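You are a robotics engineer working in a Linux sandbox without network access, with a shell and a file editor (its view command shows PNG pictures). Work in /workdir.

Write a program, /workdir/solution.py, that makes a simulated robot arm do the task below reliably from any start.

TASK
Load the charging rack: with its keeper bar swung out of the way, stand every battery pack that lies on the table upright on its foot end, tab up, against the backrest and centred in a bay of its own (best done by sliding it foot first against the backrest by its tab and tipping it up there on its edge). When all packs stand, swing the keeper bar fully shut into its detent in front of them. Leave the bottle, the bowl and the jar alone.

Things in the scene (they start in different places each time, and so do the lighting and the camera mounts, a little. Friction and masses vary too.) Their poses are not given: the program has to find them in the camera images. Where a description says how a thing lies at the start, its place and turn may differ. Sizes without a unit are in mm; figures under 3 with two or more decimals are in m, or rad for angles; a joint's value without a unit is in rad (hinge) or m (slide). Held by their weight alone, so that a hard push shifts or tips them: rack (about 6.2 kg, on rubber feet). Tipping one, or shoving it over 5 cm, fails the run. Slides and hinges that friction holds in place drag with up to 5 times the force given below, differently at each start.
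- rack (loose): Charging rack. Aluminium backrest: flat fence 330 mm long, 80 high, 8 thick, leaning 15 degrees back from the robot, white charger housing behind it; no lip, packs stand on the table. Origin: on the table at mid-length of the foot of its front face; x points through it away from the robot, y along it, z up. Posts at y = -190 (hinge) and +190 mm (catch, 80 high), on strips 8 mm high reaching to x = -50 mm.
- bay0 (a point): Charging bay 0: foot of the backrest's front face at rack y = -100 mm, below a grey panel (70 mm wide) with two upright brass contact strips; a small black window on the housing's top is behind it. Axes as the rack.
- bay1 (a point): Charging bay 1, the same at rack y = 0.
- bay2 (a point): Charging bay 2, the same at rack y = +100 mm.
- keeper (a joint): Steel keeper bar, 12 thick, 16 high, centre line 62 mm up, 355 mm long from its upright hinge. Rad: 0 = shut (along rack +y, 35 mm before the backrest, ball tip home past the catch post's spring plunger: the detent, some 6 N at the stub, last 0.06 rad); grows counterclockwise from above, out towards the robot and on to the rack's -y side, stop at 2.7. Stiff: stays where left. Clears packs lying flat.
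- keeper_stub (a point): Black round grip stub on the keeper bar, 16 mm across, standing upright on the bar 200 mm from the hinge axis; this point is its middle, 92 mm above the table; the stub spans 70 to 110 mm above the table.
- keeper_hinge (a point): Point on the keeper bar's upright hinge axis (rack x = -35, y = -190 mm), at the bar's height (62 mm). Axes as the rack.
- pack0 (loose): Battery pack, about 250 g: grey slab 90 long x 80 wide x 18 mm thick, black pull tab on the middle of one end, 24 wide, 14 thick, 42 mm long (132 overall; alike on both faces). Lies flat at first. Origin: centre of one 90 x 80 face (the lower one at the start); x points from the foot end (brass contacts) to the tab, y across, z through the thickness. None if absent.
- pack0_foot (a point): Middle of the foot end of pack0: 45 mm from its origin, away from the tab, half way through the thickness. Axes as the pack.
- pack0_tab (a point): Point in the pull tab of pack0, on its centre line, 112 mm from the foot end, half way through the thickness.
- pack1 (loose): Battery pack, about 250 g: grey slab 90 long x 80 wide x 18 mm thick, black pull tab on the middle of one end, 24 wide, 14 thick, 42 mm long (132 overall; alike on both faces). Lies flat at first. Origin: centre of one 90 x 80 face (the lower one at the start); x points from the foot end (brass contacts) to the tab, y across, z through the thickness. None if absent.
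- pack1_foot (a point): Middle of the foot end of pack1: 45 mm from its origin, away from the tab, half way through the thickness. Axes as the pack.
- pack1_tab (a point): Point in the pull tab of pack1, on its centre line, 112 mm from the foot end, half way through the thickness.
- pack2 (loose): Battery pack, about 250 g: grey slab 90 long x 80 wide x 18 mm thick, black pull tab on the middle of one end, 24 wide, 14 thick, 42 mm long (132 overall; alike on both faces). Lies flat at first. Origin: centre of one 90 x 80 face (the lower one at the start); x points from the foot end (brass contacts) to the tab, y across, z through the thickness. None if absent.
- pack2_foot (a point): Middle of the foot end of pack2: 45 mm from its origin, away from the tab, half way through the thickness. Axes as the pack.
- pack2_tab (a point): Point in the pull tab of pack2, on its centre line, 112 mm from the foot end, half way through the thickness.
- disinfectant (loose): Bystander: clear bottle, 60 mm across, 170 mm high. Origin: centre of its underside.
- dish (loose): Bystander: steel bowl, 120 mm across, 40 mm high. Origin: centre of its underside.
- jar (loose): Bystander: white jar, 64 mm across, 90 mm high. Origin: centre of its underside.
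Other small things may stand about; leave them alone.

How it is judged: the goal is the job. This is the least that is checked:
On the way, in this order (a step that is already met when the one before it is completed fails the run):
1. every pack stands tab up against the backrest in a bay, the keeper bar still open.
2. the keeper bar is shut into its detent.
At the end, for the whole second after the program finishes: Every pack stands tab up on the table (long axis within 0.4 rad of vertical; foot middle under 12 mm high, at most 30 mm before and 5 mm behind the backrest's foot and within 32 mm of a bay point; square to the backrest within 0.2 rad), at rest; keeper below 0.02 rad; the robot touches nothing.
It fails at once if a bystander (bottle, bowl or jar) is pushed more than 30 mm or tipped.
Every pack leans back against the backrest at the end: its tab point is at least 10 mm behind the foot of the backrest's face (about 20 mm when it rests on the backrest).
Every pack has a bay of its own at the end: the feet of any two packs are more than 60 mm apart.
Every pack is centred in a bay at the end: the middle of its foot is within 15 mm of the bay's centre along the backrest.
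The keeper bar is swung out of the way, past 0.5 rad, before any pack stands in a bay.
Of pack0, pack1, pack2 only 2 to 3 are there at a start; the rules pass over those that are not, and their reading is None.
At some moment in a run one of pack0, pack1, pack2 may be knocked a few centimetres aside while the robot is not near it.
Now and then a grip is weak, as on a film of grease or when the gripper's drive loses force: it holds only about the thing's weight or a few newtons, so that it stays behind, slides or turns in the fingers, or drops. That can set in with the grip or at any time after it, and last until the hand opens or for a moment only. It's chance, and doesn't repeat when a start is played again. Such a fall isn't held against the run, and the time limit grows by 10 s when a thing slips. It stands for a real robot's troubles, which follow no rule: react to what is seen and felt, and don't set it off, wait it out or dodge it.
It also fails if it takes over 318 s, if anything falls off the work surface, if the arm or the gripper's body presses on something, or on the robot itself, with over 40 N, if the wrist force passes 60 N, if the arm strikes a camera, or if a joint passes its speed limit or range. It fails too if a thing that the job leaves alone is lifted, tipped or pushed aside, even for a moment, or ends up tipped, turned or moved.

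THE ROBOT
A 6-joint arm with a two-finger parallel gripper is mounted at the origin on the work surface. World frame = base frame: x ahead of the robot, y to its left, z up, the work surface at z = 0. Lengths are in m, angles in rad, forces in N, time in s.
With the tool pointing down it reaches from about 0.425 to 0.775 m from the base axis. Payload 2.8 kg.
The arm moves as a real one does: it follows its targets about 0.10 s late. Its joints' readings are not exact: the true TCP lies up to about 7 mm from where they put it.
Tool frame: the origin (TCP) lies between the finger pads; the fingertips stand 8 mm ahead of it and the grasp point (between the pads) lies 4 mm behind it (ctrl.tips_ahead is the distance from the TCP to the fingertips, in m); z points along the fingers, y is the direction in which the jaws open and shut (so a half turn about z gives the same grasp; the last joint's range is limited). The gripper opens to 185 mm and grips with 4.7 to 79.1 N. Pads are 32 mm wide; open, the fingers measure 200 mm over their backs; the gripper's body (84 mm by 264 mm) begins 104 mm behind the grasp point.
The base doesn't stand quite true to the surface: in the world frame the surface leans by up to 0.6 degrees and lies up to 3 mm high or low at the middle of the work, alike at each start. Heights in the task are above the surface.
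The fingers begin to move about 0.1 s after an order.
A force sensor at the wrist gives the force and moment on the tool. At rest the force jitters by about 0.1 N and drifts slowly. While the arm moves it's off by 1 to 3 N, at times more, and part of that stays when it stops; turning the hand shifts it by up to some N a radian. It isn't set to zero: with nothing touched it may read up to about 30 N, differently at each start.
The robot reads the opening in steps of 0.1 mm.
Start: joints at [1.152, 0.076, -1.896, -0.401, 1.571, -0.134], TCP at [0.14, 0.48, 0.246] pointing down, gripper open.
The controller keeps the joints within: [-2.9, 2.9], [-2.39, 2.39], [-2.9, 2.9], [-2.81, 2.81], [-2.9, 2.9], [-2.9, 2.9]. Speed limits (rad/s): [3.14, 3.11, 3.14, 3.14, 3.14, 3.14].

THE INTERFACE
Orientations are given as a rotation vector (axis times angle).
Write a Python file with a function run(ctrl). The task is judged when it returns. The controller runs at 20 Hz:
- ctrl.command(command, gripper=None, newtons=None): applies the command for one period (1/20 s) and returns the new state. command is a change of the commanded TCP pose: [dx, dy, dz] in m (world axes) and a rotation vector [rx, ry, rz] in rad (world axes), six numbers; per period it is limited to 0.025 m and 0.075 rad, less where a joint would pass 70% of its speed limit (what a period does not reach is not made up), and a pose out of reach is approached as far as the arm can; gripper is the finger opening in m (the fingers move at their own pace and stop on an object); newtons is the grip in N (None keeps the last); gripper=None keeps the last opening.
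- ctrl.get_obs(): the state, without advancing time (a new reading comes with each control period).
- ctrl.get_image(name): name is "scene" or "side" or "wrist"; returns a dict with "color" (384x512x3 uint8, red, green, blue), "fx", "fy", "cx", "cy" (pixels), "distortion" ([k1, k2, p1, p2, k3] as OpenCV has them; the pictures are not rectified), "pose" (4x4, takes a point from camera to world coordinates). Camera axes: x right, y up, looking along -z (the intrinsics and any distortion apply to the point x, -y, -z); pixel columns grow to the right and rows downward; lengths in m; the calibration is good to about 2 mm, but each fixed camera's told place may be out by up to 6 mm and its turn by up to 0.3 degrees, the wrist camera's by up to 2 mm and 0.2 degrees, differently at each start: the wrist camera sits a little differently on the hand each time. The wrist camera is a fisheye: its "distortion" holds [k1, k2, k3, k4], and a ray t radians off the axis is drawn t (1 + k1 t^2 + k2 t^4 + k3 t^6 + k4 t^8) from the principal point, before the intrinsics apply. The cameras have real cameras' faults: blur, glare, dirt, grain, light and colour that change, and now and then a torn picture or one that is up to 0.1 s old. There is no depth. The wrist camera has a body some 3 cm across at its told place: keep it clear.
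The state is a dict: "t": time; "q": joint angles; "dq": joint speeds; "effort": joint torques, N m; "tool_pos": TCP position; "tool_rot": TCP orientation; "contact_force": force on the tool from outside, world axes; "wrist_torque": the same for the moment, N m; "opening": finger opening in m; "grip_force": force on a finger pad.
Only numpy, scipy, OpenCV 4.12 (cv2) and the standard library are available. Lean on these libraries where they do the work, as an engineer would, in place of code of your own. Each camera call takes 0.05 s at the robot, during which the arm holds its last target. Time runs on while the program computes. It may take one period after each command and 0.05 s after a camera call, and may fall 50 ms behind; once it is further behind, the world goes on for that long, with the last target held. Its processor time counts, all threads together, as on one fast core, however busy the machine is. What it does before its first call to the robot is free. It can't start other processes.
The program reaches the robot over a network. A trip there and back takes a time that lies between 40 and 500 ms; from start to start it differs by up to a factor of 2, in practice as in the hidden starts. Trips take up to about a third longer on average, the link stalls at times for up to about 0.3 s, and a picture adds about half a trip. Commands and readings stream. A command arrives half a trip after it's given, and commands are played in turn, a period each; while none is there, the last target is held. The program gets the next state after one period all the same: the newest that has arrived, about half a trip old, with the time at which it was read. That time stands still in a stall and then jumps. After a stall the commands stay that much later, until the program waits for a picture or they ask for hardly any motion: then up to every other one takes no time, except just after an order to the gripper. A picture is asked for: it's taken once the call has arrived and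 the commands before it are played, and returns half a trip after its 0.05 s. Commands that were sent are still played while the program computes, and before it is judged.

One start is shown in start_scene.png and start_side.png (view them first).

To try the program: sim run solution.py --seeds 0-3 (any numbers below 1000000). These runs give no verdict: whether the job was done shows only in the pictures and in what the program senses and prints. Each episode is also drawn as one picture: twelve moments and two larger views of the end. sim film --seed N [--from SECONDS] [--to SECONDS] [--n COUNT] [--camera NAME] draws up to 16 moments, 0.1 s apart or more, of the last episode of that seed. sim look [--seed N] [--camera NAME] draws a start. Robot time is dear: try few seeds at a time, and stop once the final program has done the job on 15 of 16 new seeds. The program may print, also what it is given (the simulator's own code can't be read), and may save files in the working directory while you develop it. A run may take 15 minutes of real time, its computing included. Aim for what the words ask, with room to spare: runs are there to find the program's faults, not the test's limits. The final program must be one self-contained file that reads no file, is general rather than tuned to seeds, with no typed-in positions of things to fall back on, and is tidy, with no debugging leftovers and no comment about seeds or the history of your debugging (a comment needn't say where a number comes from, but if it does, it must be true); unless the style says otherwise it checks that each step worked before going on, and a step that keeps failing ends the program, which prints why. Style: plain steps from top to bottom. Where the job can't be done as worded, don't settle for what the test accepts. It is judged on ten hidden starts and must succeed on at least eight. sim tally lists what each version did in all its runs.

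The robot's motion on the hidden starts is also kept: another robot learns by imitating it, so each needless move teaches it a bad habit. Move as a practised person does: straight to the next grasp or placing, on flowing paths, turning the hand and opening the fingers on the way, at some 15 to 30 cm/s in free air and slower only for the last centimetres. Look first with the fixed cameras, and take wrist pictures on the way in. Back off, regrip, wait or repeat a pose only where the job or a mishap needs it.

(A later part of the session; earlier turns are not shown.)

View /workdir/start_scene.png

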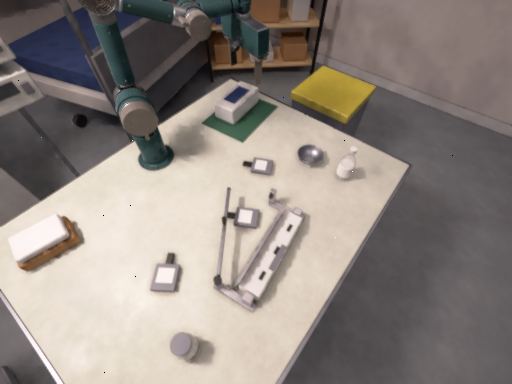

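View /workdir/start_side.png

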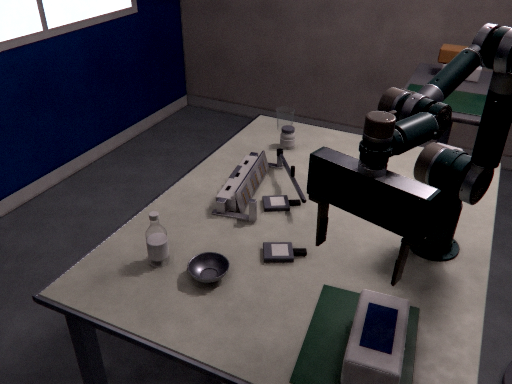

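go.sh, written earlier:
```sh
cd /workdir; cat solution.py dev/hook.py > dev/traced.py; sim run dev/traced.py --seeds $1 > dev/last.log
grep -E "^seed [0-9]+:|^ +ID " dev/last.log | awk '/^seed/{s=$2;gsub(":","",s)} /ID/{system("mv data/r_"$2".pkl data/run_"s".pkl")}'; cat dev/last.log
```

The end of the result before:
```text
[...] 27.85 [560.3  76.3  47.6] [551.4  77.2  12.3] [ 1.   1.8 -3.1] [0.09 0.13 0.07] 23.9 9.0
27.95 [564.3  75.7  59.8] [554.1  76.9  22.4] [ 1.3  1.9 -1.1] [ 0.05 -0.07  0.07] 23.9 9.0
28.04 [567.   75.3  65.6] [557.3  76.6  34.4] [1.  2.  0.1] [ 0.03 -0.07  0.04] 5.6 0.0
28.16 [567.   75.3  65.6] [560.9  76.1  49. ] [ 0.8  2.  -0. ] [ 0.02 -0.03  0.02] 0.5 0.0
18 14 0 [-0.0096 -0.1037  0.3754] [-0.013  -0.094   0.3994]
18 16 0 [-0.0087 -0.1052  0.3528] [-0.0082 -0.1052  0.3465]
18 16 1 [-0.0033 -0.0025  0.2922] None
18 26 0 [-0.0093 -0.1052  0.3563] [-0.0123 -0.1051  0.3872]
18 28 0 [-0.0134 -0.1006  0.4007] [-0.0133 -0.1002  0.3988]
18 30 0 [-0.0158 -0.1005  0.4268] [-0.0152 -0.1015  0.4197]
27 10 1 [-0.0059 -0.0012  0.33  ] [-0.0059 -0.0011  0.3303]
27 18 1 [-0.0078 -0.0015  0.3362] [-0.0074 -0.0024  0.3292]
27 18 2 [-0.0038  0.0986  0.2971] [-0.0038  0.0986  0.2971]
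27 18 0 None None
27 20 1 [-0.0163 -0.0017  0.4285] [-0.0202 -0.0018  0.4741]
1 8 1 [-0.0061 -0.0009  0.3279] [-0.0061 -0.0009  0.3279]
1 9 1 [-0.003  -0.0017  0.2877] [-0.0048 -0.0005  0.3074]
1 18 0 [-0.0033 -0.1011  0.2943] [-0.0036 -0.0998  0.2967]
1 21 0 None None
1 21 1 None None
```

```bash
cd /workdir && cat solution.py
```

```bash
cd /workdir && cat dev/hook.py dev/go.sh dev/ed.py dev/show.py dev/log.py; sim tally
```

```text
"""Load the charging rack: open the keeper, stand every pack in a bay, shut the keeper.

Things are found by matching their edges to the pictures. A pose is [x, y, z, yaw] in the arm's
frame, with z the height of the table under the thing. A lying pack's pose is that of its foot, with
yaw pointing away from the tab.
"""
from collections import namedtuple
from functools import lru_cache
from itertools import combinations

import cv2
import numpy as np
from scipy.interpolate import BSpline
from scipy.ndimage import convolve1d
from scipy.optimize import least_squares
from scipy.spatial.transform import Rotation

cv2.setNumThreads(1)
X, Y, Z = np.eye(3)

# The things
LEAN = np.radians(15)
BACKREST_HEIGHT = 0.080
BAYS = (-0.1, 0.0, 0.1)
HINGE = np.array([-0.035, -0.190, 0.0])
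BAR_LENGTH, STUB_RADIUS = 0.355, 0.200
PACK_THICKNESS, TAB_WIDTH = 0.018, 0.024


class Failure(Exception):
    """A step keeps failing, so the job ends."""


# ---------------------------------------------------------------- geometry

def turn(yaw):
    c, s = np.cos(yaw), np.sin(yaw)
    return np.array([[c, -s, 0], [s, c, 0], [0, 0, 1]])


def to_world(pose, points):
    return np.asarray(points) @ turn(pose[3]).T + pose[:3]


def to_local(pose, points):
    return (np.asarray(points) - pose[:3]) @ turn(pose[3])


def wrap(angle):
    return (angle + np.pi) % (2 * np.pi) - np.pi


def unit(vectors):
    return vectors / (np.linalg.norm(vectors, axis=-1, keepdims=True) + 1e-12)


def keeper_point(rack, angle, radius):
    """The point of the table under the keeper bar, radius from its hinge."""
    return to_world(rack, HINGE + radius * (np.multiply.outer(np.cos(angle), Y) - np.multiply.outer(np.sin(angle), X)))


def keeper_polar(rack, points):
    """The keeper angle at which the bar points at each point, and the point's distance from the hinge."""
    x, y, _ = (to_local(rack, points) - HINGE).T
    return np.arctan2(-x, y), np.hypot(x, y)


# ---------------------------------------------------------------- what the things look like

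# Points on edges, the edges' directions, the direction from dark to light across them,
# whether that direction is known, and how much each point counts (0 if the camera can't see it).
Edges = namedtuple("Edges", "at along light signed weight")


def edges(at, along, light, signed=True):
    at, along, light = np.broadcast_arrays(at, along, light)
    return Edges(at, along, light, np.full(at.shape[:-1], signed), np.ones(at.shape[:-1]))


def weighted(shape, factor):
    return shape._replace(weight=shape.weight * factor)


def join(*parts):
    return Edges(*(np.concatenate(field, axis=parts[0].weight.ndim - 1) for field in zip(*parts)))


def placed(shape, rotation, origin):
    return shape._replace(at=shape.at @ rotation.T + origin, along=shape.along @ rotation.T,
                          light=shape.light @ rotation.T)


def spread(low, high, step=0.004):
    count = max(2, round((high - low) / step))
    return np.linspace(low, high, count + 2)[1:-1, None]


def dark_patch(origin, u, v, u_span, v_span, sign=1):
    """The rim of a dark rectangle (a light one with sign -1) in the plane of u and v."""
    sides = []
    for a, b, a_span, b_span in ((u, v, u_span, v_span), (v, u, v_span, u_span)):
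        for end, outward in zip(a_span, (-sign, sign)):
            sides.append(edges(origin + end * a + spread(*b_span) * b, b, outward * a))
    return join(*sides)


def dark_box(step, *spans):
    """A box's twelve edges, and the normals of the two faces that meet at each point."""
    parts, faces = [], []
    for axis in range(3):
        a, b, c = np.roll(np.eye(3), -axis, axis=0)
        for b_end, b_out in zip(spans[(axis + 1) % 3], (-b, b)):
            for c_end, c_out in zip(spans[(axis + 2) % 3], (-c, c)):
                parts.append(edges(spread(*spans[axis], step) * a + b_end * b + c_end * c, a, b_out + c_out))
                faces += [(b_out, c_out)] * len(parts[-1].at)
    return join(*parts), np.array(faces)


def box_outline(box, eye):
    shape, faces = box
    facing = np.einsum("nk,nfk->nf", eye - shape.at, faces) > 0
    return weighted(shape, facing[:, 0] != facing[:, 1])


def rod_outline(points, axis, radius, eye, signed):
    side = unit(np.cross(axis, eye - points))
    return join(*(edges(points + sign * radius * side, axis, sign * side, signed) for sign in (1, -1)))


def disc_rim(centre, radius, signed, count=20):
    angles = np.linspace(0, 2 * np.pi, count, endpoint=False)[:, None]
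    outward = np.cos(angles) * X + np.sin(angles) * Y
    return edges(centre + radius * outward, np.cross(Z, outward), outward, signed)


# Markings were measured in wrist pictures. A pack's own frame starts at the middle of its foot,
# with x pointing away from the tab; its boxes are a little undersize, as their edges are rounded.
UP_BACKREST = np.sin(LEAN) * X + np.cos(LEAN) * Z
HOUSING_MARKS = join(*(dark_patch(y * Y + 0.048 * Z, X, Y, (0.0685, 0.0805), (-0.015, 0.015)) for y in BAYS),
                     edges(0.048 * Z + 0.080 * X + spread(-0.070, -0.018) * Y, Y, -X),
                     *(edges(0.048 * Z + y * Y + spread(0.080, 0.099) * X, X, np.sign(y) * Y) for y in (-0.070, 0.030)))
HINGE_CAP = disc_rim(HINGE + 0.079 * Z, 0.012, True, 12)
BAY_MARKS = [join(dark_patch(y * Y - 0.0003 * X, UP_BACKREST, Y, (0.003, 0.0674), (-0.035, 0.035)),
                  *(dark_patch((y + side) * Y - 0.0006 * X, UP_BACKREST, Y, (0.005, 0.056), (-0.005, 0.005), -1)
                    for side in (-0.02, 0.02))) for y in BAYS]
SLAB = dark_box(0.004, (-0.090, 0), (-0.040, 0.040), (-0.0085, 0.0085))
TAB = dark_box(0.002, (-0.131, -0.090), (-0.012, 0.012), (-0.006, 0.006))
LABEL = dark_patch(0 * Z, X, Y, (-0.0757, -0.0256), (-0.028, 0.028), -1)
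PART = np.repeat([0, 1, 2], [len(shape.at) for shape in (SLAB[0], TAB[0], LABEL)])


def rack_edges(rack, eye, filled=()):
    in_front = unit(to_local(rack, eye)) @ np.cross(UP_BACKREST, Y) > 0.15
    bays = [weighted(marks, in_front) for bay, marks in enumerate(BAY_MARKS) if bay not in filled]
    return placed(join(HOUSING_MARKS, HINGE_CAP, *bays), turn(rack[3]), rack[:3])


def keeper_edges(rack, angle, eye):
    foot = to_world(rack, HINGE)
    axis = (keeper_point(rack, angle, 1) - foot)[..., None, :]
    stub = foot + STUB_RADIUS * axis
    return join(rod_outline(foot + 0.062 * Z + spread(0.03, BAR_LENGTH - 0.01, 0.012) * axis, axis, 0.007, eye, False),
                rod_outline(stub + spread(0.074, 0.110) * Z, Z, 0.008, eye, True),
                disc_rim(stub + 0.109 * Z, 0.008, True, 12))


def pack_edges(rotation, foot, eye, labelled):
    eye = (eye - foot) @ rotation
    slab, tab = box_outline(SLAB, eye), box_outline(TAB, eye)
    # Shadows often swallow the slab's outline, so it counts for less.
    slab = weighted(slab, 0.5 * ((slab.at[:, 0] > -0.0899) | (abs(slab.at[:, 1]) > 0.014)))
    if unit(eye + 0.13 * X)[0] < -0.96:     # seen end on, the tab shows its whole end face
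        tab = tab._replace(weight=np.maximum(tab.weight, tab.at[:, 0] == tab.at[:, 0].min()))
    label = weighted(LABEL._replace(at=LABEL.at + np.sign(eye[2]) * PACK_THICKNESS / 2 * Z), labelled and abs(unit(eye)[2]) > 0.15)
    return placed(join(slab, weighted(tab, tab.at[:, 0] < -0.094), label), rotation, foot)


def pack_axes(yaw, pitch):
    """A pack's axes when its tab is raised by pitch."""
    return Rotation.from_euler("ZY", [yaw, pitch]).as_matrix()


def lying_edges(pack, eye, pitch=0.0):
    return pack_edges(pack_axes(pack[3], pitch), pack[:3] + PACK_THICKNESS / 2 * Z, eye, labelled=True)


def standing_edges(rack, stance, eye, labelled):
    """A pack with the rear edge of its foot at stance[:2] in the rack's frame, leaning back by stance[2]."""
    rotation = pack_axes(rack[3], np.pi / 2 + stance[2])
    foot = to_world(rack, [stance[0], stance[1], 0]) - PACK_THICKNESS / 2 * rotation[:, 2]
    shape = pack_edges(rotation, foot, eye, labelled)
    at, eye = to_local(rack, shape.at), to_local(rack, eye)
    x_at_top = at[:, 0] + (eye[0] - at[:, 0]) * (BACKREST_HEIGHT - at[:, 2]) / (eye[2] - at[:, 2])
    behind_backrest = (at[:, 2] < BACKREST_HEIGHT) & (x_at_top > BACKREST_HEIGHT * np.tan(LEAN))
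    return weighted(shape, ~behind_backrest)


def bowl_edges(base, eye):
    return disc_rim(base + 0.040 * Z, 0.060, True, 28)


def jar_edges(base, eye):
    return join(disc_rim(base + 0.088 * Z, 0.032, True), rod_outline(base + spread(0, 0.08, 0.016) * Z, Z, 0.032, eye, False))


def bottle_edges(base, eye):
    return join(rod_outline(base + spread(0, 0.12, 0.014) * Z, Z, 0.030, eye, False),
                disc_rim(base + 0.168 * Z, 0.014, False, 8))


def seen_from_above(shape):
    shape = Edges(*(field[(shape.weight > 0) & (abs(shape.along[:, 2]) < 0.5)] for field in shape))
    return shape._replace(light=unit(shape.light * [1, 1, 0]) * shape.weight[:, None])


CELL = 0.003
PATTERNS = {"rack": (HOUSING_MARKS._replace(light=HOUSING_MARKS.light * [1, 2.5, 0]), np.arange(-0.5, 0.51, 0.04)),
            "pack": (seen_from_above(lying_edges(np.zeros(4), Z - 0.06 * X)), np.radians(np.arange(-180, 180, 10)))}


# ---------------------------------------------------------------- pictures

BODY_ROW = 280          # where the gripper's body begins in a wrist picture


def sample(image, pixels):
    flat = pixels.reshape(-1, pixels.shape[-2], 2).astype(np.float32)
    return cv2.remap(image, flat, None, cv2.INTER_LINEAR).reshape(pixels.shape[:-1] + image.shape[2:])


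def edge_field(grey):
    """Brightness gradients, of length 1 at clear edges and near 0 in mere grain; and the grain's level."""
    gradient = np.dstack([cv2.Sobel(grey, cv2.CV_32F, 1, 0), cv2.Sobel(grey, cv2.CV_32F, 0, 1)]) / 8
    size = np.linalg.norm(gradient, axis=2)
    grain = 0.8 + 2 * float(np.median(size[::4, ::4]))
    return gradient / np.hypot(size, grain)[..., None], grain


class View:
    """One picture with its camera."""

    def __init__(self, picture, shift=(0, 0, 0)):
        self.axes = picture["pose"][:3, :3] * [1, -1, -1]
        self.eye = picture["pose"][:3, 3] + shift
        self.focal = np.array([picture["fx"], picture["fy"]])
        self.centre = np.array([picture["cx"], picture["cy"]])
        self.distortion = picture["distortion"]
        self.grey = cv2.GaussianBlur(picture["color"].astype(np.float32).mean(axis=2), (0, 0), 0.7)
        self.field, self.grain = edge_field(self.grey)
        self.close_up = len(self.distortion) == 4
        if self.close_up:
            self.field = edge_field(cv2.GaussianBlur(self.grey, (0, 0), 1.5))[0]
        self.clear = np.zeros_like(self.grey)
        self.clear[3:-3, 3:-3] = 1

    def project(self, points):
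        """World points to pixels; written out, as OpenCV's own is too slow for the searches."""
        ray = (points - self.eye) @ self.axes
        x, y, z = np.moveaxis(ray, -1, 0)
        if self.close_up:
            off_axis = np.hypot(x, y) + 1e-12
            angle = np.arctan2(off_axis, z)
            scale = angle * np.polyval([*self.distortion[::-1], 1], angle ** 2) / off_axis
        else:
            k1, k2, _, _, k3 = self.distortion
            scale = np.polyval([k3, k2, k1, 1], (x * x + y * y) / (z * z)) / z
        return ray[..., :2] * scale[..., None] * self.focal + self.centre

    def mask_hand(self, tool, opening):
        """Leaves the gripper's body and fingers out of a wrist picture."""
        self.clear[BODY_ROW:] = 0
        for side in (-1, 1):
            corners = [(x, side * (opening / 2 + out), z) for x in (-0.017, 0.017)
                       for out, z in ((0, -0.009), (0.009, -0.009), (0, 0.1), (0.020, 0.1))]
            cv2.fillConvexPoly(self.clear, cv2.convexHull(self.project(to_world(tool, corners)).astype(np.int32)), 0)
        self.clear = cv2.erode(self.clear, np.ones((7, 7)))

    def trace(self, shape):
        """Where edges fall in the picture, their normals there towards the light, their weights as
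        foreshortened, and whether they are in sight."""
        pixels = self.project(shape.at)
        normal = unit(self.project(shape.at + 1e-4 * shape.along) - pixels)[..., ::-1] * [1, -1]
        light = self.project(shape.at + 1e-4 * shape.light) - pixels
        normal *= np.sign((normal * light).sum(axis=-1, keepdims=True))
        endways = (unit(shape.at - self.eye) * shape.along).sum(axis=-1)
        return pixels, normal, shape.weight * np.sqrt(abs(1 - endways ** 2)), sample(self.clear, pixels) > 0.99

    def support(self, shape, in_sight=0.7):
        """How well the picture bears out the edges, from 0 to 1; less if under a share in_sight of them shows."""
        pixels, normal, weight, seen = self.trace(shape)
        match = (sample(self.field, pixels) * normal).sum(axis=-1)
        match = np.where(shape.signed, match, match ** 2)
        return (match * weight * seen).sum(axis=-1) / np.maximum((weight * seen).sum(axis=-1), in_sight * weight.sum(axis=-1))

    def offsets(self, shape, reach):
        """For each edge point, the distance along its normal to the clearest edge within reach pixels."""
        pixels, normal, weight, seen = self.trace(shape)
        steps = np.arange(-reach - 1, reach + 1.01, 0.25)
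        profile = sample(self.grey, pixels[:, None] + steps[:, None] * normal[:, None])
        rise = (profile[:, 8:] - profile[:, :-8]) / 2
        rise = np.where(shape.signed[:, None], rise, abs(rise))
        best = rise.argmax(axis=1)
        strength = np.maximum(rise.max(axis=1), 0)
        found = seen & (best > 0) & (best < rise.shape[1] - 1)
        return steps[4:-4][best], normal, found * weight * strength ** 2 / (strength ** 2 + 4 * self.grain ** 2)


def fit(views, model, guess, leeway, in_sight=0.7, rough=False):
    """Refines the parameters of model(parameters, eye), each kept near its guess within about its leeway.

    Returns the parameters and each view's support for them. Glare makes light areas spread, so every
    view has one more unknown: a shift of all its edges towards the dark.
    """
    guess, leeway = np.array(guess, float), np.array(leeway, float)
    count, values = len(guess), guess.copy()
    for reach in (7, 5, 3, 2, 1.5) if rough and views[0].close_up else (3, 2, 1.5):
        rows, wanted, weights = [], [], []
        for index, view in enumerate(views):
            shape = model(values, view.eye)
            offset, normal, weight = view.offsets(shape, reach)
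            pixels = view.project(shape.at)
            slopes = [100 * ((view.project(model(values + step, view.eye).at) - pixels) * normal).sum(axis=1)
                      for step in np.diag(leeway / 100)]
            rows.append(np.column_stack(slopes + [0.3 * shape.signed * (index == k) for k in range(len(views))]))
            wanted.append(offset)
            weights.append(weight)
        rows, wanted, weights = np.vstack(rows), np.concatenate(wanted), 0.5 * np.concatenate(weights)
        prior = np.r_[(guess - values) / leeway, np.zeros(len(views))]
        change = np.zeros(len(prior))
< truncated lines 330-857 >
...y))
        if move and move[1] == SLIDE_LIFT:
            return pack
    return pairs[0][0]


def choose_move(scene, pack, awkward):
    """Where a held pack goes, as (bay, path, lift): to its own bay, or else another. If none can be reached,
    or the grip is awkward, it goes out of the way (bay None)."""
    own = [bay for other, bay in bays_for(scene) if other is pack]
    others = [bay for bay in range(len(BAYS)) if bay not in scene.filled and bay not in own]
    for bay in () if awkward else own + others:
        move = plan_move(scene, pack, bay_place(scene.rack, bay))
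        if move:
            return bay, *move
    move = plan_move(scene, pack, parking_place(scene, pack))
    if move is None:
        raise Failure("there is no clear way to move a pack")
    return None, *move


def keeper_gap(scene, pack, angle):
    """A lying pack's tab's distance from the bar; negative on the side away from the bays."""
    bearing, radius = keeper_polar(scene.rack, pack_point(pack, GRIP_AT))
    ahead = angle - (bearing + 2 * np.pi if bearing < -1.5 else bearing)
    return np.sign(ahead) * np.hypot(radius * np.sin(min(abs(ahead), np.pi / 2)), max(radius * np.cos(ahead) - BAR_LENGTH, 0))


def choose_keeper_angle(scene):
    """The least opening that leaves the tabs free, if possible all on the bays' side, and spares the bystanders."""
    widest = 2.62
    for base, size, _ in scene.bystanders:
        bearing, radius = keeper_polar(scene.rack, base)
        if bearing > 2 and radius < BAR_LENGTH + size + 0.02:
            widest = min(widest, bearing - np.arcsin(min(1, (size + 0.025) / radius)))

    def cost(angle):
        gaps = np.array([keeper_gap(scene, pack, angle) for pack in scene.lying])
        return 0.1 * angle + np.sum((gaps < 0) + 5 * (abs(gaps) < 0.045) + 8 * np.maximum(0.09 - abs(gaps), 0))
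    return min(np.arange(LEAST_OPEN, widest + 0.01, 0.02), key=cost)


# ---------------------------------------------------------------- the keeper

STUB_WIDTH = 0.016
STUB_GRIP_HEIGHT = 0.092
STUB_LOOK_HEIGHT = 0.170
SWING_SPEED = 0.22


def stub_pose(rack, angle, height):
    """The hand at the stub with its jaws along the stub's way."""
    return hand_pose(keeper_point(rack, angle, STUB_RADIUS) + height * Z, rack[3] + angle - np.pi / 2)


def go_above_stub(arm, scene):
    arm.travel(stub_pose(scene.rack, scene.keeper, STUB_LOOK_HEIGHT))


def sight_keeper(arm, scene):
    """Measures the keeper's angle with the wrist camera, and returns the picture.

    Until a pack has been set, when it is seen better, the rack's pose is taken from this picture too."""
    for _ in range(3):
        view = arm.look()
        rack, rack_support = locate_rack(view, scene.rack, 0.015, [0.006, 0.006, 0.005, 0.015], scene.filled)
        if rack_support < (0.65 if scene.filled else 0.45):
            rack = scene.rack
        angles = scene.keeper + np.arange(-0.3, 0.3, 0.006)
        angle = angles[find_keeper(view, rack, angles).argmax()]
        found, support = fit([view], lambda p, eye: keeper_edges(rack, p[0], eye), [angle], [0.03])
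        if support[0] > 0.35:
            scene.keeper = found[0]
            if not scene.filled:
                scene.move_rack(rack)
            view.eye = view.eye + scene.rack[:3] - rack[:3]
            return view
    raise Failure("the keeper isn't where it should be")


def take_stub(arm, scene):
    """The grip is light: the pads drive the stub face on, and it may slide on them."""
    for _ in range(3):
        sight_keeper(arm, scene)
        arm.descend(stub_pose(scene.rack, scene.keeper, STUB_GRIP_HEIGHT))
        arm.close(6)
        if arm.gripped(STUB_WIDTH):
            return
        arm.release()
        go_above_stub(arm, scene)
    raise Failure("the keeper's stub can't be gripped")


def swing_keeper(arm, scene, angles, speed, arrived=lambda: False):
    """Swings the gripped keeper through the angles, noting how far it has come; False if the stub gets away."""
    def stop():
        if arm.opening < STUB_WIDTH - 0.003:
            return True
        scene.keeper = keeper_polar(scene.rack, arm.pose[:3])[0]
        return arrived()
    if arm.follow([stub_pose(scene.rack, angle, STUB_GRIP_HEIGHT) for angle in angles], speed, stop=stop):
        scene.keeper = angles[-1]
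        return True
    return False


def open_keeper(arm, scene):
    for _ in range(4):
        go_above_stub(arm, scene)
        take_stub(arm, scene)
        done = swing_keeper(arm, scene, np.linspace(scene.keeper, choose_keeper_angle(scene), 100), SWING_SPEED)
        arm.release()
        if done:
            scene.update_lying([scene.view("scene"), scene.view("side")])
            return
    raise Failure("the keeper won't open")


def shut_keeper(arm, scene):
    """Pushes the keeper through its detent until its stop is felt; returns a wrist picture of the shut rack."""
    for attempt in range(4):
        take_stub(arm, scene)
        unloaded = arm.force

        def at_stop():
            if scene.keeper > 0.12:
                unloaded[:] += 0.3 * (arm.force - unloaded)
            push = (unloaded - arm.force) @ turn(scene.rack[3]) @ X
            return push > 24 or (push > 9 + 4 * attempt and scene.keeper < 0.012)
        angles = np.arange(scene.keeper, -0.06, -0.005)
        swing_keeper(arm, scene, angles, np.clip(0.01 + 0.7 * angles, 0.01, SWING_SPEED), at_stop)
        arm.give_way()
        arm.release(0.036)
        arm.hold(0.15)
        above = stub_pose(scene.rack, scene.keeper, 0.2)
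        arm.follow(curve([arm.target, above - [0, 0, 0.03, 0], above + [*turn(scene.rack[3]) @ [-0.02, 0.06, 0], 0]]))
        view = sight_keeper(arm, scene)
        if scene.keeper < 0.012:
            return view
        go_above_stub(arm, scene)
    raise Failure("the keeper won't go into its detent")


# ---------------------------------------------------------------- the packs

PACK_LOOK_HEIGHT = 0.095
SLIDE_GRIP, CARRY_GRIP, PIVOT_GRIP = 16, 70, 9


def sight_pack(arm, scene, believed):
    """Measures a lying pack with the wrist camera; None if it isn't there."""
    for _ in range(2):
        found = [pack for pack in scene.update_near(arm.look()) if apart(pack, believed) < 0.1]
        if found:
            return min(found, key=lambda pack: apart(pack, believed) - 10 * pack[2] * is_piled(scene, pack))
    scene.forget(believed)
    return None


def take_tab(arm, scene, pack, awkward):
    """Grips a pack's tab, and meanwhile looks whether anything else has been knocked; False if the grip misses."""
    grip = hand_pose(pack_point(pack, GRIP_AT) + GRIP_HEIGHT * Z, pack[3])
    if awkward:
        grip[2] = min(grip[2], scene.rack[2] + GRIP_HEIGHT + 0.002)
        arm.descend(grip + [0, 0, PACK_THICKNESS + 0.004, 0])
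        arm.feel_down(grip)
    else:
        arm.descend(grip)
    arm.close(SLIDE_GRIP)
    view = scene.view("scene")
    scene.forget(pack)
    scene.note_lying([found for found in find_lying_packs(view, WORK_AREA, scene.rack[2], 5) if apart(found[0], pack) > 0.045], 0.67)
    scene.lying.insert(0, pack)
    scene.doubtful |= {bay for bay in scene.filled if find_leaning([view], scene.rack, bay) is None}
    if not arm.gripped(TAB_WIDTH):
        return False
    scene.count = max(scene.count, len(scene.filled - scene.doubtful) + 1)
    return True


def move_pack(arm, scene, pack, path, lift):
    """Slides or carries the held pack along a path, keeping its pose up to date; False if the hand loses it."""
    heights = np.linspace(arm.target[2], arm.target[2] + scene.rack[2] - min(pack[2], arm.target[2] - GRIP_HEIGHT), len(path))
    path = np.column_stack([path[:, :2], heights + lift, path[:, 2]])
    if lift > SLIDE_LIFT:
        path = np.vstack([path, path[-1] - [0, 0, lift - SLIDE_LIFT, 0]])

    def lost():
        if arm.opening < TAB_WIDTH - 0.003:
            return True
        pack[:] = *to_world(arm.pose, GRIP_AT * X)[:2], scene.rack[2], arm.pose[3]
        return False
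    return arm.follow(path, 0.2, 0.06, newtons=SLIDE_GRIP if lift == SLIDE_LIFT else CARRY_GRIP, stop=lost)


def tipping_arc(grip_at):
    """Where the TCP goes, from the bay's point, while a pack turns up about its foot in the corner."""
    pitch = np.linspace(0, np.pi / 2 + LEAN, 80)
    sin, cos, half = np.sin(pitch), np.cos(pitch), PACK_THICKNESS / 2
    # The foot's lower edge slides back along the table as its upper edge comes down the backrest.
    edge_x = np.minimum(0, PACK_THICKNESS * (np.maximum(cos, 0) * np.tan(LEAN) - sin))
    edge_z = PACK_THICKNESS * np.maximum(-cos, 0)
    arc = np.column_stack([edge_x + half * sin - grip_at * cos, 0 * pitch, edge_z + half * cos + grip_at * sin])
    # The tab turns about the middle of its contact with the pads, so it creeps back and down in them.
    creep = np.outer((pitch / pitch[-1]) ** 2, [0.002, 0, 0.002])
    # A little slack keeps the foot from jamming in the corner.
    slack = np.interp(pitch, [0, 0.5, 1.2, pitch[-1]], [0, 0.005, 0.005, 0.001])[:, None] * np.column_stack([-cos, 0 * pitch, sin])
    arc += creep + slack + (GRIP_HEIGHT - half) * Z
    # A last short stroke forward and down seats the foot.
    return np.vstack([arc, arc[-1] + [0.003, 0, -0.005]])


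def tip_up(arm, scene, pack, bay):
    """Slides the held pack against the backrest and tips it up; False if it has slipped."""
    view = arm.look()
    rack, support = locate_rack(view, scene.rack, 0.006, [0.003, 0.003, 0.002, 0.003], scene.filled)
    if support > 0.5:
        scene.move_rack(rack)
    hand = arm.pose

    def model(held, eye):
        return lying_edges(held, eye, pitch=held[4])
    guesses = [np.r_[to_world(hand, distance * X)[:2], scene.rack[2] + 0.001, hand[3], 0.02] for distance in np.arange(0.1, 0.14, 0.002)]
    guess = max(guesses, key=lambda guess: view.support(model(guess, view.eye)))
    held, support = fit([view], model, guess, [0.003, 0.003, 0.002, 0.02, 0.02])
    grip_at, aside, _ = to_local(hand, held[:3])
    if support[0] < 0.4 or abs(grip_at - GRIP_AT) > 0.007:
        return False
    arc = tipping_arc(grip_at)
    arc[:, 2] = np.maximum(arc[:, 2], GRIP_HEIGHT + SLIDE_LIFT)
    points = to_world(scene.rack, arc + (BAYS[bay] - aside) * Y)
    path = np.column_stack([points, np.full(len(points), scene.rack[3])])
    path = np.vstack([np.linspace(arm.target, path[0], 10)[1:], path])
    speed = np.r_[np.full(10, 0.05), np.full(len(path) - 10, 0.13)]
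    pack[:] = *to_world(scene.rack, BAYS[bay] * Y), scene.rack[3]
    return arm.follow(path, speed, 0.03, newtons=PIVOT_GRIP, stop=lambda: arm.opening < TAB_WIDTH - 0.003)


def reseat(arm, scene, bay, stance):
    """Takes a pack that stands badly by its tab, rights it, sets it in the middle of its bay and leans it back.

    False if the fingers find no tab there."""
    def hand_at(x, y, lean, rise):
        return np.r_[to_world(scene.rack, tab_position((x, y, lean), GRIP_AT) + (0.002 + rise) * Z), scene.rack[3]]
    x, y, lean = stance
    arm.travel(hand_at(x, y, lean, 0.04))
    arm.descend(hand_at(x, y, lean, 0))
    arm.close(6)
    found = arm.gripped(TAB_WIDTH)
    if found:
        path = [hand_at(x, y, angle, -0.002) for angle in np.linspace(lean, 0, 8)]
        path += [hand_at(x, y, 0, 0.003), hand_at(0, BAYS[bay], 0, 0.003), hand_at(0, BAYS[bay], 0.1, 0.003)]
        path += [hand_at(0, BAYS[bay], LEAN - 0.02, -0.004)]
        arm.follow(path, 0.04, 0.03)
        arm.hold(0.2)
    arm.release()
    arm.hold(0.3)
    return found


def inspect_bay(arm, scene, bay):
    """Looks at a bay from close by and reseats its pack if need be; notes whether a pack stands there."""
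    scene.doubtful.discard(bay)
    for _ in range(4):
        arm.travel(np.r_[to_world(scene.rack, [-0.11, BAYS[bay], 0.16]), scene.rack[3]])
        far, near = scene.view("scene"), arm.look(0)
        stance = find_any_stance([near], scene.rack, bay)
        if stance is None:
            stance = find_any_stance([near, far], scene.rack, bay)
        if stands_well(stance, bay):
            scene.filled.add(bay)
            return
        if stance is None or not reseat(arm, scene, bay, stance):
            scene.filled.discard(bay)
            scene.update_lying([far])
            scene.update_near(near)
            return
    raise Failure(f"the pack in bay {bay} won't lean on the backrest")


def load_next_pack(arm, scene):
    """Stands one pack in a bay. If that goes wrong, it leaves the scene noted as it is then."""
    believed = choose_pack(scene)
    arm.travel(hand_pose(pack_point(believed, GRIP_AT) + PACK_LOOK_HEIGHT * Z, believed[3]))
    pack = sight_pack(arm, scene, believed)
    if pack is None:
        scene.update_lying([scene.view("scene"), scene.view("side")])
        return
    if abs(keeper_gap(scene, pack, scene.keeper)) < 0.038:
        open_keeper(arm, scene)
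        return

    awkward = is_piled(scene, pack) or fingers_blocked(scene, pack)
    if not take_tab(arm, scene, pack, awkward):
        print("The fingers missed a tab; trying again.")
        arm.release()
        return
    bay, path, lift = choose_move(scene, pack, awkward)
    moved = move_pack(arm, scene, pack, path, lift)
    if moved and bay is None:
        arm.release()
        return
    if not (moved and tip_up(arm, scene, pack, bay)):
        print("A pack slipped; taking it again.")
        arm.release()
        scene.survey()
        return
    arm.hold(0.1)
    arm.release()

    scene.forget(pack)
    scene.filled.add(bay)
    scene.survey()
    view = arm.look(0)
    rack, support = locate_rack(view, scene.rack, 0.006, [0.003, 0.003, 0.002, 0.008], scene.filled)
    if support > 0.6:
        scene.move_rack(rack)
    if not stands_well(find_leaning([view], scene.rack, bay), bay):
        scene.doubtful.add(bay)


# ---------------------------------------------------------------- the job

def load_rack(ctrl):
    scene = Scene(ctrl)
    arm = Arm(ctrl)
    open_keeper(arm, scene)
    searched = False
    for _ in range(24):
        if scene.doubtful:
            inspect_bay(arm, scene, min(scene.doubtful))
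        elif scene.lying and len(scene.filled) < len(BAYS):
            if scene.keeper < LEAST_OPEN - 0.2:
                open_keeper(arm, scene)
            load_next_pack(arm, scene)
        else:
            go_above_stub(arm, scene)
            if not scene.all_stand():
                continue
            if len(scene.filled) < scene.count:
                if searched:
                    raise Failure("a pack is missing")
                searched, scene.doubtful = True, set(range(len(BAYS))) - scene.filled
            elif scene.all_stand(shut_keeper(arm, scene)):
                print(f"Done: {len(scene.filled)} packs stand in the rack and the keeper is shut.")
                return
    raise Failure("the packs won't all stand in their bays")


def run(ctrl):
    try:
        load_rack(ctrl)
    except Failure as failure:
        print(f"Stopped: {failure}.")
```

```text

# ======== development wrapper
import pickle, zlib, traceback
np.set_printoptions(precision=4, suppress=True, linewidth=200, legacy='1.25')
_LOG={'img':[],'st':[],'ev':[]}
class _C:
    def __init__(s,c): s.c=c; s.t=0
    def command(s,*a,**k):
        o=s.c.command(*a,**k); s.t=o['t']; _LOG['st'].append((a[0],k,o)); return o
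    def get_obs(s): return s.c.get_obs()
    def get_image(s,n):
        im=s.c.get_image(n); o=s.c.get_obs(); s.t=o['t']; _LOG['img'].append((n,im,o)); return im
def _trace(name,show=lambda a,r:r,cond=lambda a:True):
    f=globals()[name]
    def g(*a,**k):
        t=_c.t; r=f(*a,**k)
        if cond(a):
            _LOG['ev'].append((name,t,_c.t)); print('%5.1f-%5.1f i%d %s'%(t,_c.t,len(_LOG['img'])-1,name),show(a,r))
        return r
    globals()[name]=g
_trace('locate_rack',lambda a,r:(r[0],'d',np.round((r[0]-a[1])*1000,1),round(r[1],2)),lambda a:len(a[0].distortion)==4)
_trace('sight_keeper',lambda a,r:round(a[1].keeper,4))
_trace('swing_keeper',lambda a,r:(r,round(a[1].keeper,3),a[0].opening))
_trace('sight_pack',lambda a,r:(r,None if r is None else np.round((r-a[2])*1000,1)))
_trace('take_tab'); _trace('choose_move',lambda a,r:(r[0],r[2])); _trace('move_pack'); _trace('tip_up'); _trace('tipping_arc',lambda a,r:round(a[0],4)); _trace('reseat'); _trace('inspect_bay')
_trace('find_stance',lambda a,r:(len(a[2]),['W' if v.close_up else 'F' for v in a[0]],r[0],'tab',round(tab_position(r[0],.112)[0],4),round(r[1],2)))
_trace('find_lying_packs',lambda a,r:[round(q,2) for p,q in r],lambda a:len(a[0].distortion)==4)
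_run=run
def run(ctrl):
    global _c
    _c=_C(ctrl)
    try: _run(_c)
    except Exception: print(traceback.format_exc())
    h='%08x'%zlib.crc32(_LOG['img'][0][1]['color'].tobytes()); print('ID',h)
    pickle.dump(_LOG,open('/workdir/data/r_%s.pkl'%h,'wb'))
cd /workdir; cat solution.py dev/hook.py > dev/traced.py; sim run dev/traced.py --seeds $1 > dev/last.log
grep -E "^seed [0-9]+:|^ +ID " dev/last.log | awk '/^seed/{s=$2;gsub(":","",s)} /ID/{system("mv data/r_"$2".pkl data/run_"s".pkl")}'; cat dev/last.log
s=open('/workdir/solution.py').read()
def rep(a,b):
    global s
    assert s.count(a)>=1,a
    s=s.replace(a,b)
def between(a,b,new):
    global s
    i=s.index(a); j=s.index(b,i); s=s[:i]+new+s[j:]
def save(): open('/workdir/solution.py','w').write(s)
import sys;sys.path[:0]=['dev','.']
from u import *
L=pickle.load(open(f'data/run_{sys.argv[1]}.pkl','rb')); idx=[int(a) for a in sys.argv[2:]]
I=[]
for i in idx:
    im=L['img'][i][1]['color'].astype(float); im=np.clip(im*200/np.percentile(im,95),0,255).astype(np.uint8); cv2.putText(im,'%d t=%.1f'%(i,L['img'][i][2]['t']),(5,370),0,.7,(255,255,0),2); I.append(im)
while len(I)%4: I.append(I[0]*0)
cv2.imwrite('m.png',np.vstack([np.hstack(I[i:i+4]) for i in range(0,len(I),4)])[...,::-1])
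import sys;sys.path[:0]=['dev','.']
from u import *
L=pickle.load(open(f'data/run_{sys.argv[1]}.pkl','rb')); t0,t1=map(float,sys.argv[2:4]); n=int(sys.argv[4]) if len(sys.argv)>4 else 2
c=np.zeros(3); c0=None; f0=None
for i,(d,k,o) in enumerate(L['st']):
    if c0 is None: c0=o['tool_pos'].copy()
    c+=d[:3]
    if t0<o['t']<t1 and i%n==0:
        if f0 is None: f0=o['contact_force']; q0=o['wrist_torque']
        print('%.2f'%o['t'],((c+c0)*1000).round(1),(o['tool_pos']*1000).round(1),(o['contact_force']-f0).round(1),(o['wrist_torque']-q0).round(2),round(o['opening']*1000,1),round(o['grip_force'],1))
version 1, dev/probe1.py: 2 runs, on seeds 0-1; peak wrist force 1 N, highest fall 0 mm, largest shift of a thing to be left alone 0 mm
version 2, dev/probe2.py: 30 runs, on seeds 0-29; peak wrist force 0 N, highest fall 0 mm, largest shift of a thing to be left alone 0 mm
version 3, dev/probe3.py: 1 runs, on seeds 3; peak wrist force 2 N, highest fall 0 mm, largest shift of a thing to be left alone 0 mm
version 4, dev/probe4.py: 1 runs, on seeds 3; peak wrist force 53 N, highest fall 2 mm, largest shift of a thing to be left alone 0 mm
version 5, dev/probe5.py: 1 runs, on seeds 3; peak wrist force 13 N, highest fall 0 mm, largest shift of a thing to be left alone 0 mm
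version 6, dev/probe6.py: 1 runs, on seeds 3; peak wrist force 0 N, highest fall 0 mm, largest shift of a thing to be left alone 0 mm
version 7, dev/traced.py: 1 runs, on seeds 1; peak wrist force 18 N, highest fall 14 mm, largest shift of a thing to be left alone 0 mm
version 8, dev/traced.py: 2 runs, on seeds 0,2; peak wrist force 17 N, highest fall 21 mm, largest shift of a thing to be left alone 0 mm
version 9, dev/traced.py: 4 runs, on seeds 0,4,18,27; peak wrist force 26 N, highest fall 2 mm, largest shift of a thing to be left alone 0 mm
The program as it stands hasn't run.
```

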